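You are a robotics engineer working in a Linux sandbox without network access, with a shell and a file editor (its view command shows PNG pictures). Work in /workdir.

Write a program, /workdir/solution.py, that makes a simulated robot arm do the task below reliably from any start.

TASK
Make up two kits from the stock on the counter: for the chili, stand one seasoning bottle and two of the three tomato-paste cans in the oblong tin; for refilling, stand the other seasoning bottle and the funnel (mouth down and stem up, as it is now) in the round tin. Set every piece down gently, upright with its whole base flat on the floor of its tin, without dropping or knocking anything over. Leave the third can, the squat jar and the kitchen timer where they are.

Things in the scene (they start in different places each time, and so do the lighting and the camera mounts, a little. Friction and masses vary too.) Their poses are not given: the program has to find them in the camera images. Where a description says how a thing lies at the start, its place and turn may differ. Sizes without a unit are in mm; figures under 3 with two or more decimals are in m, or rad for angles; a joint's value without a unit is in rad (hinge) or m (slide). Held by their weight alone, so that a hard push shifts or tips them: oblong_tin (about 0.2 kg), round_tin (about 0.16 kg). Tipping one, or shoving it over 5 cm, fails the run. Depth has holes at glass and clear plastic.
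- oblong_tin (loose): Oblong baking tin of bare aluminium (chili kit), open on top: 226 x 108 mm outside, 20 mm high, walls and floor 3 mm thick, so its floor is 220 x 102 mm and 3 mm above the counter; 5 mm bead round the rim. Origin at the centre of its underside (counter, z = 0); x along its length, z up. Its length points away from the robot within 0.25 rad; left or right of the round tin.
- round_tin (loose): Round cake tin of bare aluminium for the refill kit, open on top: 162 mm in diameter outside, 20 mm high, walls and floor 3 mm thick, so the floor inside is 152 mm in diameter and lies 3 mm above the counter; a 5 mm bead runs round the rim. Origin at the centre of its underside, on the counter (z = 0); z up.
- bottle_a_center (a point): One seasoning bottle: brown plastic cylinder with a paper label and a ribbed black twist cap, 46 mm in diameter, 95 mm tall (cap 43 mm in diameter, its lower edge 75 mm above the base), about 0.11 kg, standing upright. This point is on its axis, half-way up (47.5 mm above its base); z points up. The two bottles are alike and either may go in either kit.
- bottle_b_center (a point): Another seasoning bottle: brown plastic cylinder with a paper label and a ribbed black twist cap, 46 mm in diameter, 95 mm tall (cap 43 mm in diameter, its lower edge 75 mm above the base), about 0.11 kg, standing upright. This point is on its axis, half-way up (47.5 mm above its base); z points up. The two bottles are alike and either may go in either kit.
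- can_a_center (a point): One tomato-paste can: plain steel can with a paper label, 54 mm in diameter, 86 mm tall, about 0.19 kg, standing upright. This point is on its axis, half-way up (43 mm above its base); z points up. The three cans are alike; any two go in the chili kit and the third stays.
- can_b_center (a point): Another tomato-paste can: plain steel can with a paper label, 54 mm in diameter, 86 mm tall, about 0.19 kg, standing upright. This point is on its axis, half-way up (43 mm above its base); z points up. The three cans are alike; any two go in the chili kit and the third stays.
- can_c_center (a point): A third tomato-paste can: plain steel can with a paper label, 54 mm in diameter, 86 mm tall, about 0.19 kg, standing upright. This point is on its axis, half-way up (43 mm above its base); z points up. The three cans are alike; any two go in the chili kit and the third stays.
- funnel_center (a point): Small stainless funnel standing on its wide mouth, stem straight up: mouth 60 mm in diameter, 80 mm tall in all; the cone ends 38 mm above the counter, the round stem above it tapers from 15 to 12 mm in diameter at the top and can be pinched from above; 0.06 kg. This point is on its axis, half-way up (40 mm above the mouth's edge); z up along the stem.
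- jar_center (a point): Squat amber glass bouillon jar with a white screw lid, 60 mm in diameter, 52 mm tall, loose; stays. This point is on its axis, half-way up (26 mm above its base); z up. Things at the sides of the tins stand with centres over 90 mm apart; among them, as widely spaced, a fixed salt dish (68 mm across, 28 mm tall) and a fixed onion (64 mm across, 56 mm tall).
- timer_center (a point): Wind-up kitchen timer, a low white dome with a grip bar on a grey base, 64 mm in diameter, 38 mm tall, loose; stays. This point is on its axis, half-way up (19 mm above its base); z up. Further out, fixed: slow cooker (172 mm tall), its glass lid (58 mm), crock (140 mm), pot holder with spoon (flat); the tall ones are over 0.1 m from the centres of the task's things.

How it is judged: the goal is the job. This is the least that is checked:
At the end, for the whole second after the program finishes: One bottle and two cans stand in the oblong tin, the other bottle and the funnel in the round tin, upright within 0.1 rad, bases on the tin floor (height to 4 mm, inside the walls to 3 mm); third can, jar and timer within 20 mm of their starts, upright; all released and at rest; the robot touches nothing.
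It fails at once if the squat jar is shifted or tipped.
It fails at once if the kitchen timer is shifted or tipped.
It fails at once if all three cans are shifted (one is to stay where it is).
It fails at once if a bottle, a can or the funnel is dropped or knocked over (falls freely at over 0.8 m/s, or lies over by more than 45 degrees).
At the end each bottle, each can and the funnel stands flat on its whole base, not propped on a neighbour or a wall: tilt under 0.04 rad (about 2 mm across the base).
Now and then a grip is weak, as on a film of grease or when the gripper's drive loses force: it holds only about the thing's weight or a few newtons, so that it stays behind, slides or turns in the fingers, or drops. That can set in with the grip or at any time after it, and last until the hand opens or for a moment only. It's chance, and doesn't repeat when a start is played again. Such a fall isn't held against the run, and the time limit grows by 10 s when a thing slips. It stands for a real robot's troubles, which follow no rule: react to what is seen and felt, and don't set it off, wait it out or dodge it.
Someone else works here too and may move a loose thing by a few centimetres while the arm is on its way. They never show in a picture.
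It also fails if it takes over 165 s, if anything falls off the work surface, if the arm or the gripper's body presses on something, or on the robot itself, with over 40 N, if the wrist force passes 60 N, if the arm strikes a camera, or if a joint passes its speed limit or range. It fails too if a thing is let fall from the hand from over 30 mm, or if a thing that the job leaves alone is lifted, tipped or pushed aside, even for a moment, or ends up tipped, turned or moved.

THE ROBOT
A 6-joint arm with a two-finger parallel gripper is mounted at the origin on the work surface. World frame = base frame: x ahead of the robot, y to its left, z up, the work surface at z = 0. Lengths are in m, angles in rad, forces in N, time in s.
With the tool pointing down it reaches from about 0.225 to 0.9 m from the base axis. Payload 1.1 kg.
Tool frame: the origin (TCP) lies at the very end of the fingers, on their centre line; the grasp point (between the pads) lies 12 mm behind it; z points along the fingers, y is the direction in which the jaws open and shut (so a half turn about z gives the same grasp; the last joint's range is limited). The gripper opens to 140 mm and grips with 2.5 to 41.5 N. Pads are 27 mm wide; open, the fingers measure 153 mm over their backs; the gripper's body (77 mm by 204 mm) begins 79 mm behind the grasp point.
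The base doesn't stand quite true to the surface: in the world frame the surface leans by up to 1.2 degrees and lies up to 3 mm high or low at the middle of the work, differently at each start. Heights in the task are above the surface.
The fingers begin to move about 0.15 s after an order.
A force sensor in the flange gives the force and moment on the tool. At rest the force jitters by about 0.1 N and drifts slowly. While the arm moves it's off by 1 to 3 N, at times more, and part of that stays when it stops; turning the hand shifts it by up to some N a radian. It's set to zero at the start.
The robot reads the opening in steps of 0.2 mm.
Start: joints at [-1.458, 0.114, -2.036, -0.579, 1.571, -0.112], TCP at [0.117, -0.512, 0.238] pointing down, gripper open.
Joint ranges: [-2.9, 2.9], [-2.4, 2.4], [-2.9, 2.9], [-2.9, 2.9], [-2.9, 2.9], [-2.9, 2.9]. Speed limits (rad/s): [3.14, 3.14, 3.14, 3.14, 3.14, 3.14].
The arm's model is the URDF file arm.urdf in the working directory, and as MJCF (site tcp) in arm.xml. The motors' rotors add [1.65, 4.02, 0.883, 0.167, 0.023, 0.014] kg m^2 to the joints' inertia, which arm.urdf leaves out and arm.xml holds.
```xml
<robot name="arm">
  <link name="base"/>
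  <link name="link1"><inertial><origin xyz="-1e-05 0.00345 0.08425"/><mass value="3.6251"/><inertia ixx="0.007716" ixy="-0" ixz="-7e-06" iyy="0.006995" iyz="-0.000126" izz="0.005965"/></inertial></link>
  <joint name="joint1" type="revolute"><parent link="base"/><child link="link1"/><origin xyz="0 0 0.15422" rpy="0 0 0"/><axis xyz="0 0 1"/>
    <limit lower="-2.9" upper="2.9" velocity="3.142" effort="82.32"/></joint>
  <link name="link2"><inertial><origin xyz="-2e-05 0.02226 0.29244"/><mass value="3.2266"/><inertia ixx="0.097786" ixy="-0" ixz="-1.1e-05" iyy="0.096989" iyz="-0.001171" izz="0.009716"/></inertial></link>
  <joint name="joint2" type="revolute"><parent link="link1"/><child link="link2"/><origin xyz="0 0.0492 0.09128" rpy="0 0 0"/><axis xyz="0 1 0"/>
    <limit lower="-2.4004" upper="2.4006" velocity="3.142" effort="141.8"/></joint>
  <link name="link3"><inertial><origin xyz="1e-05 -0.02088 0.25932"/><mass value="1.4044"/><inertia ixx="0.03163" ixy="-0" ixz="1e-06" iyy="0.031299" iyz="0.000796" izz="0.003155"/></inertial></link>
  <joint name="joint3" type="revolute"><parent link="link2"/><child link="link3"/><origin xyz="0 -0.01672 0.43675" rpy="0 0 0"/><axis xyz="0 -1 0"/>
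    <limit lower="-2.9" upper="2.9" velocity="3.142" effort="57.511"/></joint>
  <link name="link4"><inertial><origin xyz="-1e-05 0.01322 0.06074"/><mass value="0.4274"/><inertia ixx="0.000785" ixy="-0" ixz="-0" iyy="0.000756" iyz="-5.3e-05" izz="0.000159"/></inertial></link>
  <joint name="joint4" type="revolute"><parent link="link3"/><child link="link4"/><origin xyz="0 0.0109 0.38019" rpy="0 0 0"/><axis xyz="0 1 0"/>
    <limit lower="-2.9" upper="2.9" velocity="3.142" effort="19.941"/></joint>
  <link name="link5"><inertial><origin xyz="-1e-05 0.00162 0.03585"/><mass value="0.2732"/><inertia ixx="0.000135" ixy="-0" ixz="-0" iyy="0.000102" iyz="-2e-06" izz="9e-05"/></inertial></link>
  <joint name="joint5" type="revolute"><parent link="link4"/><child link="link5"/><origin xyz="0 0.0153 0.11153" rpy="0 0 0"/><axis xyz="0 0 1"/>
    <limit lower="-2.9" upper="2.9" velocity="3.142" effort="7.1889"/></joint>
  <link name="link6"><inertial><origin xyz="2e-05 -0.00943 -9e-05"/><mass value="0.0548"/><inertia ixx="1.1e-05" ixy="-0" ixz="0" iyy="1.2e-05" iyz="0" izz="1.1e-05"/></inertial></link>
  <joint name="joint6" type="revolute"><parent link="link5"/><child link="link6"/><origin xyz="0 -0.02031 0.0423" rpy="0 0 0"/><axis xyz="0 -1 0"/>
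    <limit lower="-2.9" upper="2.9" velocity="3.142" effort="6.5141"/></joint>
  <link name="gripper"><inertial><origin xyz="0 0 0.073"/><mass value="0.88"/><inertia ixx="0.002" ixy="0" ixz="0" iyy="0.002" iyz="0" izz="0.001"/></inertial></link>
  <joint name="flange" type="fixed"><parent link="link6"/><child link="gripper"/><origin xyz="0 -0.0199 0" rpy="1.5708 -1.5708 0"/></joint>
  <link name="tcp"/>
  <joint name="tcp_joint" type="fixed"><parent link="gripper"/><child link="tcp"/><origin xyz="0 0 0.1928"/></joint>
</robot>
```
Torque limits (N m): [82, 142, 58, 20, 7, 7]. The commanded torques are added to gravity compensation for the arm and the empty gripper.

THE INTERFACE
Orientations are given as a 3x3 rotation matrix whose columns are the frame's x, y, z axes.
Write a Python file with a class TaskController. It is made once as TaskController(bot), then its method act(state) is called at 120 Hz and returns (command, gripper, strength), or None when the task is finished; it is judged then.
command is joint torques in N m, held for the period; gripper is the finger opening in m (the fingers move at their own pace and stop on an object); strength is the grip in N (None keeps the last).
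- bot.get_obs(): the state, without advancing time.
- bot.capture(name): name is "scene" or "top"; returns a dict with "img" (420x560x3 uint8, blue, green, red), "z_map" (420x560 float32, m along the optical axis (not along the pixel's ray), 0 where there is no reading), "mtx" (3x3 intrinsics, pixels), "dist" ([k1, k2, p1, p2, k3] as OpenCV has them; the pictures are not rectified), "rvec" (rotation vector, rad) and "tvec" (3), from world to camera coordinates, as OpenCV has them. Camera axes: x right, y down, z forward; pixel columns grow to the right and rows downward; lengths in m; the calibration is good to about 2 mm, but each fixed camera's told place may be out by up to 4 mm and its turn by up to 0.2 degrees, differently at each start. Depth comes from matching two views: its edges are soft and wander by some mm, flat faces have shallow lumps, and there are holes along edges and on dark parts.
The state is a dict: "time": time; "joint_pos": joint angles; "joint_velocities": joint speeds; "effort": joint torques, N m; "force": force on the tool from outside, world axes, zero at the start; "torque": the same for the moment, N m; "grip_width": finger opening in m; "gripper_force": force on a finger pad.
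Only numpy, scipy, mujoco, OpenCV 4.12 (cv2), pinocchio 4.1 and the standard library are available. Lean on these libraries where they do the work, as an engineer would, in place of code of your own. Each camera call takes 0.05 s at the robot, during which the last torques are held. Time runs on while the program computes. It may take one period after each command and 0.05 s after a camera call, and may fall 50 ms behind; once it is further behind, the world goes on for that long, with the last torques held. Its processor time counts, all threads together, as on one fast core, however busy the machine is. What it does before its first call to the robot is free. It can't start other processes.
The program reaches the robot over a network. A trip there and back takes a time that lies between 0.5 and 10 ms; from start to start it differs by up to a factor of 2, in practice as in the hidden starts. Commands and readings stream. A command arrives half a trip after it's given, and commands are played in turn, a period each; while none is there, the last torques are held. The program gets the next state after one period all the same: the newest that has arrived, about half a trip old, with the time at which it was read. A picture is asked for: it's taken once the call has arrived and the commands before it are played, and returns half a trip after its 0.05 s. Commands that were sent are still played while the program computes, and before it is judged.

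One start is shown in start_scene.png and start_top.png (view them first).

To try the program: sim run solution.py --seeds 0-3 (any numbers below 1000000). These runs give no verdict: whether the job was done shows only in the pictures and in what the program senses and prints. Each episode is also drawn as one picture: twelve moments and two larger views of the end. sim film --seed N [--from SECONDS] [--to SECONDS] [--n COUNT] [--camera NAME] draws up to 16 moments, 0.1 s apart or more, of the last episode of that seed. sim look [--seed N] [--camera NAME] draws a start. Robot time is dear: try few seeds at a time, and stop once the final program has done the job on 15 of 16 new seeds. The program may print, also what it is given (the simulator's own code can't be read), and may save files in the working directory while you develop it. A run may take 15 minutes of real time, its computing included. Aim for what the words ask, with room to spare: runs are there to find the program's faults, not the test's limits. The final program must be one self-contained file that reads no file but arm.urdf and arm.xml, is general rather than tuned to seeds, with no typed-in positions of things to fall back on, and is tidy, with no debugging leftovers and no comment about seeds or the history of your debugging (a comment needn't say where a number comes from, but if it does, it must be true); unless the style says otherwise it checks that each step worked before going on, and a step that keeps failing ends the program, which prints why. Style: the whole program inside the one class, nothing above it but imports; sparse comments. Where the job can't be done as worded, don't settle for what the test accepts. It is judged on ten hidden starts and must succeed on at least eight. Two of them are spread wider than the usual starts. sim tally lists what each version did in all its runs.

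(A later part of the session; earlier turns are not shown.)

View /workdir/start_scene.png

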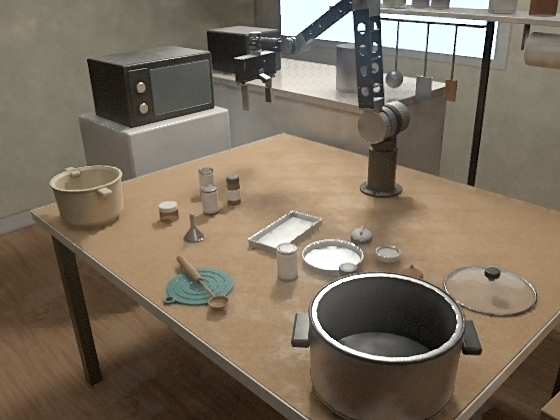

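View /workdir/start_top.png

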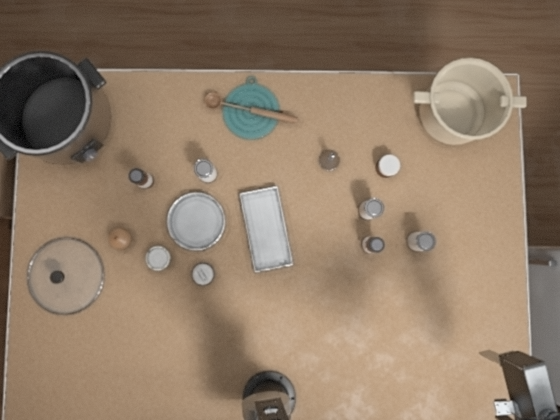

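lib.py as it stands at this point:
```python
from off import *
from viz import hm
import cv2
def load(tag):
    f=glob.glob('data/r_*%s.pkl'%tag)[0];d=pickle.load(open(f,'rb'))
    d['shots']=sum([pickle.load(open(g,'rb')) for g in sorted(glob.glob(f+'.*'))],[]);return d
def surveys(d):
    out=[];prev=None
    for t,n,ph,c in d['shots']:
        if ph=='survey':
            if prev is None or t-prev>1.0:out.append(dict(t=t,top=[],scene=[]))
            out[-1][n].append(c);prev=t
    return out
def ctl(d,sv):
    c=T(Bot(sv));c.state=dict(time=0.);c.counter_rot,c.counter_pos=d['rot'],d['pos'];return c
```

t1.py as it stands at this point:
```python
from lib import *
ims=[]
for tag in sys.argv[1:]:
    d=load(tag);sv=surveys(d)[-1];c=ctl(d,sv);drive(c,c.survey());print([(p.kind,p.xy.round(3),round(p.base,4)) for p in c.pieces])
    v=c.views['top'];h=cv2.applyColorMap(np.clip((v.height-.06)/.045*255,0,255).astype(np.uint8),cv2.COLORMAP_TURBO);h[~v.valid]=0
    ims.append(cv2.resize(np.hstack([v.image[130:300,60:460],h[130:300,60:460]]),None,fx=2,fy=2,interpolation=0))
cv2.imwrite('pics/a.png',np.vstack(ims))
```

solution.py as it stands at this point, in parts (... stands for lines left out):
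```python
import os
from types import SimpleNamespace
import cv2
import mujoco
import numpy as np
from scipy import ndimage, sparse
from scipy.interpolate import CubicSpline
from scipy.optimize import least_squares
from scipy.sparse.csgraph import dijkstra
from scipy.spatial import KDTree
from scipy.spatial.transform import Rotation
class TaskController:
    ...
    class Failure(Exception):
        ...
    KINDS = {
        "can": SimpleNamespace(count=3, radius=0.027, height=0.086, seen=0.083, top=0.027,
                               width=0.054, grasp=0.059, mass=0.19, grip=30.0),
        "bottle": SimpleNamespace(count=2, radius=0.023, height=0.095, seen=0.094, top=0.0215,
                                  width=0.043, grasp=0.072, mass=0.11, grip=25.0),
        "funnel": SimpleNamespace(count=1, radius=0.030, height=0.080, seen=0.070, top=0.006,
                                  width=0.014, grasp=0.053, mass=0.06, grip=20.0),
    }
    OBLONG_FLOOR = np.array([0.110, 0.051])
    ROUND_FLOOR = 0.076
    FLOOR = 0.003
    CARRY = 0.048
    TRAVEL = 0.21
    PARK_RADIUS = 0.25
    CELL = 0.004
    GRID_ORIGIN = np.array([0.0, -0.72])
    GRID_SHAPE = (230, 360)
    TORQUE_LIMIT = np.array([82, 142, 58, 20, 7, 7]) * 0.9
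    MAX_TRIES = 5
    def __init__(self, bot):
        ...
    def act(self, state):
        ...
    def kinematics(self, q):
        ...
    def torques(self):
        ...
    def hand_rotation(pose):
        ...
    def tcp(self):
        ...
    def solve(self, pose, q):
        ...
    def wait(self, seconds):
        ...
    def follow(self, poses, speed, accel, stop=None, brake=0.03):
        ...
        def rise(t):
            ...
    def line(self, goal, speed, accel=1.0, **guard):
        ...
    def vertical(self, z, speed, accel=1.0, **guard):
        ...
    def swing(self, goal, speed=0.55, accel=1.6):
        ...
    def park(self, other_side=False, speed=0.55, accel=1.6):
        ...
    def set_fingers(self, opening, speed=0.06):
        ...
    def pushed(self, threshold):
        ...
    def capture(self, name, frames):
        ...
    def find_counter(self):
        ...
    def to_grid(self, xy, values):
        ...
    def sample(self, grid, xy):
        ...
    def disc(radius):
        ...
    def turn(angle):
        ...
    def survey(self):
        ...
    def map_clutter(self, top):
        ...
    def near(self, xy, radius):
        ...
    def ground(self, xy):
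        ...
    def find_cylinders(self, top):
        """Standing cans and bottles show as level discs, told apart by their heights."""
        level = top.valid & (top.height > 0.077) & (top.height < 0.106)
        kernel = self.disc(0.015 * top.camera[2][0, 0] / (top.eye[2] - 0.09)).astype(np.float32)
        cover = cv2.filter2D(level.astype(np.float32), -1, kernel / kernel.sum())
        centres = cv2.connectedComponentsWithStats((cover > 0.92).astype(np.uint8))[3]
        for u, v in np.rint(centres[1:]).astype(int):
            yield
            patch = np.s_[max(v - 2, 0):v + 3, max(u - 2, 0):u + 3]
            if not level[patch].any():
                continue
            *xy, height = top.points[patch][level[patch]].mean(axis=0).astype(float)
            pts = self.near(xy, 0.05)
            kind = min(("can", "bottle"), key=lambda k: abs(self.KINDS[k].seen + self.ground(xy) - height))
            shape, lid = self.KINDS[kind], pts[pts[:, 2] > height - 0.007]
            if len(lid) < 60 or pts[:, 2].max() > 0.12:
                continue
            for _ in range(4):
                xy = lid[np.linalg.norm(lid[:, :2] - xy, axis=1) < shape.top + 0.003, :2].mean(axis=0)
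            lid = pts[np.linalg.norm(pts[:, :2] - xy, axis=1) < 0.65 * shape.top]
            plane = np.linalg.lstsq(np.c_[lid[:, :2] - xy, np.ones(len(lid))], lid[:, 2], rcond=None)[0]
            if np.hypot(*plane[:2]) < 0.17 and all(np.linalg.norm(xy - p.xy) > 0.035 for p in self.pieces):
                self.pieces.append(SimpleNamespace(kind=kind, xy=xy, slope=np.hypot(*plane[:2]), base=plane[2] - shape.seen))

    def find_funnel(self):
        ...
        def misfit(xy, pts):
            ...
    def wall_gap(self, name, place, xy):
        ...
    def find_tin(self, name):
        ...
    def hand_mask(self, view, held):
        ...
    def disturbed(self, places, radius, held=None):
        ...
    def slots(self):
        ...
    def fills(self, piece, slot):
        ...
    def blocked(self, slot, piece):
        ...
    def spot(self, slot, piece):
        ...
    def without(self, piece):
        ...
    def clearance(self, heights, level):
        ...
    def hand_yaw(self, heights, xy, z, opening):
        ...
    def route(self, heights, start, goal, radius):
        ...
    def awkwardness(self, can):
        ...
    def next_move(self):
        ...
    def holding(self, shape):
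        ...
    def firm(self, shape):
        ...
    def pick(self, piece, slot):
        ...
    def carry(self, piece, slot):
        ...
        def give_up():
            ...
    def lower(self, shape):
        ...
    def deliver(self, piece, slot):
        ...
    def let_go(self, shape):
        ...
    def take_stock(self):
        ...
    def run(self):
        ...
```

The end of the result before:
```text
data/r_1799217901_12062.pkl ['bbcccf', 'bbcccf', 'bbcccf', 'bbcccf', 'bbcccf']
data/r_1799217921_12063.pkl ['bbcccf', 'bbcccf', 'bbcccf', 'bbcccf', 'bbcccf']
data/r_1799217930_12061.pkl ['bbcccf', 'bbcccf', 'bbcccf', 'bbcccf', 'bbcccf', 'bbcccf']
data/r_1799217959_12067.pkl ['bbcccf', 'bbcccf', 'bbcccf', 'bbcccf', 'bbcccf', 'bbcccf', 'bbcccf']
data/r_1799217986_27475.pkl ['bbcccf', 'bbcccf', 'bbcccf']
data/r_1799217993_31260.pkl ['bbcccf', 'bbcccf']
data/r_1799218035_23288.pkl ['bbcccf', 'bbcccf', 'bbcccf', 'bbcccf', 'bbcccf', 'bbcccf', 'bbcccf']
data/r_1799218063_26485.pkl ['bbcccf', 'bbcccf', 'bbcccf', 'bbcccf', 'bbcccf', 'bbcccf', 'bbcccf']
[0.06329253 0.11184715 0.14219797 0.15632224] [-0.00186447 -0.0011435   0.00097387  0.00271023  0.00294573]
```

```bash
cd /workdir; sed -i 's/np.hypot(\*plane\[:2\]) < 0.17/np.hypot(*plane[:2]) < 0.25/' solution.py; cat > t3.py <<'E'
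from lib import *
ims=[]
for tag in ('12061','26485'):
    d=load(tag);L=d['log'];last=-9
    for t,n,ph,c in d['shots']:
        if ph=='check' and n=='top' and t-last>1:
            last=t;r=L[np.searchsorted(L[:,0],t)]
            if r[41]<.09:continue
            p=cv2.projectPoints(r[39:42].copy()*[1,1,0],c['rvec'],c['tvec'],c['mtx'],c['dist'])[0].ravel().astype(int)
            ims.append(cv2.resize(cv2.getRectSubPix(c['img'],(150,150),tuple(map(float,p))),None,fx=2,fy=2))
ims=ims[:20];cv2.imwrite('pics/a.png',np.vstack([np.hstack(ims[i:i+5]) for i in range(0,20,5)]))
E
python t3.py; mkdir -p old; mv data/r_* old/; python mk.py; time sim run dev.py --seeds 8-15
```

View /workdir/pics/a.png

```text
seed 8: ran (86.23 s, 0.25 s of it while the program computed)
  peaks (forces smoothed over 0.04 s; joint_speed as a share of its limit): {'wrist_N': 2.92, 'joint_speed': 0.54}; upsets: ['bottle_a was moved 16 mm at 33.0 s']
  printed:
      1.10 SEE bottle(541,-275,b2) can(500,379,b2) can(510,-443,b-0) bottle(378,272,b1) can(387,-311,b1) funnel(370,399,b0) oblong[ 0.539  0.193 -0.002] round[ 0.536 -0.001  0.   ] n=6
      7.42 pick bottle [378. 272.]  w 41.9
     12.47 lower [539. 193.] from 48 dz -0.1 w 41.9 least 25.0
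     16.10 SEE bottle(536,191,b4) n=6
     21.64 pick can [499. 380.]  w 53.5
     27.07 lower [605. 192.] from 48 dz 0.0 w 53.5 least 30.0
     30.89 SEE can(602,189,b5) n=6
     33.67   check True z 0.115 ('top', np.int64(80), array([ 0.4954899 , -0.1991423 ,  0.03428783], dtype=float32))
     33.67 pick bottle [ 540. -274.] something has moved w 93.1
    bottle: something has moved
     36.77 SEE bottle(549,-261,b2) n=6
     42.08 pick bottle [ 549. -261.]  w 41.9
     47.64 lower [574.  -1.] from 48 dz 0.2 w 41.9 least 25.0
     51.43 SEE bottle(574,-2,b1) n=6
     58.08 pick funnel [370. 400.]  w 12.7
     64.97 lower [506.  -1.] from 48 dz -0.2 w 12.7 least 20.0
     68.67 SEE funnel(501,-2,b0) n=6
     73.91 pick can [ 389. -311.]  w 53.5
     81.18 lower [472. 193.] from 48 dz 0.3 w 53.5 least 30.0
     84.68 SEE can(473,188,b4) n=6
    Both kits are complete.
    data/r_1799218428_10674.pkl
seed 9: ran (91.08 s, 0.07 s of it while the program computed)
  peaks (forces smoothed over 0.04 s; joint_speed as a share of its limit): {'wrist_N': 2.81, 'joint_speed': 0.46}; upsets: ['bottle_a was moved 22 mm at 28.4 s']
  printed:
      1.10 SEE bottle(632,-204,b2) can(576,407,b2) bottle(473,426,b1) can(448,-319,b0) can(302,-330,b1) funnel(543,-288,b0) oblong[0.469 0.205 0.136] round[ 0.535 -0.088  0.   ] n=6
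      6.78 pick bottle [ 632. -204.]  w 41.9
      9.24   check True z 0.120 ('top', np.int64(20), array([ 0.27018055, -0.2176715 ,  0.01774393], dtype=float32))
     12.95 SEE n=5
     22.18 lower [573. -94.] from 227 dz 0.5 w 41.9 least 24.6
     25.91 SEE bottle(575,-89,b6) n=6
     32.25 pick can [576. 407.]  w 53.5
     37.52 lower [536. 215.] from 51 dz -0.2 w 53.5 least 30.0
     41.18 SEE can(536,216,b5) bottle(454,416,b1) n=6
     47.62 pick funnel [ 543. -287.]  w 12.9
     52.96 lower [506. -87.] from 48 dz 0.1 w 12.9 least 20.0
     56.61 SEE funnel(506,-85,b0) n=6
     62.64 pick bottle [455. 416.]  w 41.9
     69.43 lower [471. 205.] from 48 dz -0.3 w 41.9 least 24.9
     72.90 SEE bottle(471,205,b6) n=6
     78.94 pick can [ 448. -319.]  w 53.5
     86.35 lower [404. 197.] from 48 dz 0.3 w 53.5 least 30.0
     89.71 SEE can(413,199,b4) n=6
    Both kits are complete.
    data/r_1799218446_10679.pkl
seed 10: ran (92.03 s, 0.16 s of it while the program computed)
  peaks (forces smoothed over 0.04 s; joint_speed as a share of its limit): {'wrist_N': 3.16, 'joint_speed': 0.46}
  printed:
      1.10 SEE bottle(586,199,b2) can(559,-351,b2) can(459,-358,b-0) can(437,295,b1) bottle(370,-350,b1) funnel(522,368,b0) oblong[0.494 0.075 0.125] round[ 0.641 -0.2    0.   ] n=6
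      7.38 pick bottle [586. 199.]  w 41.9
     12.23 lower [494.  75.] from 48 dz 0.2 w 41.9 least 25.0
     15.78 SEE bottle(497,74,b3) n=6
     21.12 pick can [437. 295.]  w 53.5
     26.44 lower [430.  66.] from 48 dz 0.7 w 53.5 least 30.0
     29.93 SEE can(430,67,b3) n=6
     35.68 pick bottle [ 370. -350.]  w 41.9
     39.58   check True z 0.120 ('top', np.int64(19), array([ 0.35707948, -0.09572253,  0.01494242], dtype=float32))
     43.56 SEE n=5
     52.90 lower [ 677. -211.] from 227 dz 0.1 w 41.9 least 25.0
     56.84 SEE bottle(677,-204,b3) n=6
     62.47 pick can [ 559. -352.]  w 53.5
     69.40 lower [563.  82.] from 48 dz -1.3 w 53.5 least 30.0
     73.14 SEE can(560,83,b4) n=6
     79.11 pick funnel [522. 368.]  w 12.7
     86.73 lower [ 611. -197.] from 48 dz 1.8 w 12.7 least 20.0
     90.58 SEE funnel(613,-196,b0) n=6
    Both kits are complete.
    data/r_1799218444_10676.pkl
seed 11: ran (89.65 s, 0.12 s of it while the program computed)
  peaks (forces smoothed over 0.04 s; joint_speed as a share of its limit): {'wrist_N': 3.22, 'joint_speed': 0.58}
  printed:
      1.10 SEE can(674,-206,b0) bottle(597,352,b-0) can(487,378,b2) can(476,-370,b2) bottle(445,232,b-0) funnel(376,-388,b0) oblong[ 0.509 -0.146  0.103] round[0.596 0.205 0.   ] n=6
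      7.09 pick can [ 674. -206.]  w 53.5
     11.77 lower [ 576. -139.] from 48 dz -0.1 w 53.5 least 30.0
     15.54 SEE can(579,-140,b4) n=6
     21.55 pick bottle [597. 352.]  w 41.9
     26.32 lower [633. 218.] from 48 dz 0.0 w 41.9 least 24.7
     30.21 SEE bottle(630,218,b3) n=6
     36.35 pick can [ 475. -370.]  w 53.5
     41.94 lower [ 444. -153.] from 48 dz -0.2 w 53.5 least 30.0
     45.41 SEE can(446,-153,b4) n=6
     51.08 pick bottle [447. 232.]  w 41.9
     52.11 lower [447. 232.] from 9 dz 4.7 w 41.9 least 9.8
    bottle: the grip weakened
     55.74 SEE n=6
     60.81 pick bottle [445. 232.]  w 41.9
     67.10 lower [ 513. -143.] from 48 dz 0.4 w 41.9 least 24.8
     70.69 SEE bottle(507,-141,b4) n=6
     76.41 pick funnel [ 376. -389.]  w 12.9
     84.47 lower [568. 193.] from 48 dz -0.0 w 12.9 least 20.0
     88.23 SEE funnel(568,196,b0) n=6
    Both kits are complete.
    data/r_1799218449_10677.pkl
seed 12: ran (83.82 s, 0.16 s of it while the program computed)
  peaks (forces smoothed over 0.04 s; joint_speed as a share of its limit): {'wrist_N': 2.76, 'joint_speed': 0.57}
  printed:
      1.10 SEE bottle(493,333,b0) bottle(487,-513,b-1) can(435,-151,b2) can(415,374,b1) can(418,-320,b-0) funnel(682,-173,b0) oblong[ 0.606 -0.069  0.189] round[0.607 0.192 0.   ] n=6
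      6.79 pick can [ 435. -151.]  w 53.5
     11.54 lower [541. -82.] from 48 dz -0.4 w 53.5 least 30.0
     15.24 SEE can(543,-77,b4) n=6
     21.16 pick bottle [492. 334.]  w 41.9
     26.35 lower [643. 204.] from 48 dz -0.1 w 41.9 least 25.0
     30.50 SEE bottle(640,202,b4) n=6
     36.51 pick can [ 419. -320.]  w 53.5
     42.90 lower [672. -56.] from 48 dz -1.1 w 53.5 least 30.0
     47.18 SEE can(675,-57,b4) n=6
     53.46 pick funnel [ 682. -173.]  w 12.7
     61.11 lower [576. 184.] from 48 dz -0.5 w 12.7 least 20.0
     64.90 SEE funnel(573,187,b0) n=6
     71.16 pick bottle [ 487. -513.]  w 41.9
     78.52 lower [610. -69.] from 48 dz -1.2 w 41.9 least 25.0
     82.36 SEE bottle(615,-63,b4) n=6
    Both kits are complete.
    data/r_1799218562_26519.pkl
seed 13: ran (84.96 s, 0.07 s of it while the program computed)
  peaks (forces smoothed over 0.04 s; joint_speed as a share of its limit): {'wrist_N': 3.43, 'joint_speed': 0.54}; upsets: ['bottle_a was moved 32 mm at 4.3 s']
  printed:
      1.18 SEE can(618,-255,b1) bottle(603,345,b2) can(574,-391,b0) can(378,-270,b0) bottle(376,403,b0) funnel(490,397,b0) oblong[ 0.544  0.166 -0.071] round[ 0.465 -0.021  0.   ] n=6
      7.90 pick bottle [603. 345.]  w 41.7
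     12.95 lower [545. 166.] from 48 dz 0.5 w 41.7 least 25.0
     16.64 SEE bottle(542,167,b3) bottle(360,375,b2) n=6
     22.85 pick can [ 617. -255.]  w 53.5
     29.72 lower [611. 162.] from 48 dz -0.9 w 53.5 least 30.0
     33.62 SEE can(616,164,b3) n=6
     39.67 pick funnel [491. 398.]  w 12.5
     46.52 lower [435. -20.] from 48 dz 0.9 w 12.5 least 20.0
     50.15 SEE funnel(432,-16,b0) n=6
     56.17 pick bottle [359. 375.]  w 42.1
     63.65 lower [503. -27.] from 48 dz 0.1 w 42.1 least 24.7
     67.34 SEE bottle(504,-15,b3) n=6
     72.69 pick can [ 379. -270.]  w 53.5
     80.00 lower [479. 171.] from 48 dz -1.2 w 53.5 least 30.0
     83.58 SEE can(482,171,b4) n=6
    Both kits are complete.
    data/r_1799218579_28358.pkl
seed 14: ran (96.27 s, 0.17 s of it while the program computed)
  peaks (forces smoothed over 0.04 s; joint_speed as a share of its limit): {'wrist_N': 2.84, 'joint_speed': 0.56}
  printed:
      1.11 SEE can(622,-305,b1) can(466,349,b1) can(356,391,b0) bottle(349,272,b-1) bottle(338,-345,b1) funnel(434,-493,b0) oblong[0.458 0.146 0.179] round[ 0.6   -0.025  0.   ] n=6
      7.44 pick bottle [349. 272.]  w 41.9
     12.43 lower [459. 146.] from 48 dz -0.2 w 41.9 least 24.8
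     15.88 SEE bottle(458,147,b4) n=6
     21.33 pick can [467. 348.]  w 53.5
     26.57 lower [524. 157.] from 48 dz -0.2 w 53.5 least 30.0
     30.22 SEE can(528,160,b3) n=6
     35.52 pick can [356. 391.]  w 53.5
     41.12 lower [394. 132.] from 48 dz -0.2 w 53.5 least 30.0
     44.52 SEE can(397,135,b5) n=6
     50.29 pick bottle [ 338. -344.] the grip is not sound w 42.4
    bottle: the grip is not sound
     54.04 SEE n=6
     59.01 pick bottle [ 338. -344.] the grip is not sound w 42.4
    bottle: the grip is not sound
     62.33 SEE n=6
     67.27 pick bottle [ 338. -340.]  w 41.9
     73.93 lower [638. -27.] from 48 dz 0.0 w 41.9 least 24.7
     77.88 SEE bottle(637,-26,b3) n=6
     83.88 pick funnel [ 435. -493.]  w 12.9
     90.96 lower [570. -24.] from 48 dz -0.2 w 12.9 least 20.0
     94.79 SEE funnel(570,-19,b0) n=6
    Both kits are complete.
    data/r_1799218606_28478.pkl
seed 15: ran (85.49 s, 0.06 s of it while the program computed)
  peaks (forces smoothed over 0.04 s; joint_speed as a share of its limit): {'wrist_N': 3.97, 'joint_speed': 0.54}
  printed:
      1.18 SEE can(604,-143,b1) bottle(504,-289,b-0) can(444,340,b-0) bottle(389,-450,b1) can(369,420,b2) funnel(510,422,b0) oblong[0.586 0.175 0.145] round[ 0.456 -0.021 -0.001] n=6
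      8.02 pick can [444. 340.]  w 53.5
     13.18 lower [521. 166.] from 48 dz 0.3 w 53.5 least 30.0
     16.85 SEE can(521,164,b4) n=6
     22.83 pick can [ 604. -142.]  w 53.5
     29.00 lower [652. 184.] from 48 dz -0.2 w 53.5 least 30.0
     33.02 SEE can(654,181,b4) n=6
     39.14 pick bottle [ 389. -449.]  w 41.9
     46.41 lower [494. -23.] from 48 dz -0.1 w 41.9 least 25.0
     50.46 SEE bottle(495,-24,b4) n=6
     57.29 pick funnel [510. 423.]  w 12.7
     64.47 lower [426. -19.] from 48 dz 0.1 w 12.7 least 20.0
     68.10 SEE funnel(423,-20,b0) n=6
     73.38 pick bottle [ 504. -288.]  w 41.9
     80.33 lower [588. 175.] from 48 dz 0.0 w 41.9 least 24.9
     84.13 SEE bottle(584,169,b2) n=6
    Both kits are complete.
    data/r_1799218581_28623.pkl
seed 8 drawn, picture: /workdir/pics/film_28_8.png
seed 9 drawn, picture: /workdir/pics/film_28_9.png
seed 10 drawn, picture: /workdir/pics/film_28_10.png
seed 11 drawn, picture: /workdir/pics/film_28_11.png
seed 12 drawn, picture: /workdir/pics/film_28_12.png
seed 13 drawn, picture: /workdir/pics/film_28_13.png
seed 14 drawn, picture: /workdir/pics/film_28_14.png
seed 15 drawn, picture: /workdir/pics/film_28_15.png
8 run

real	5m10.401s
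user	0m0.035s
sys	0m0.009s
```

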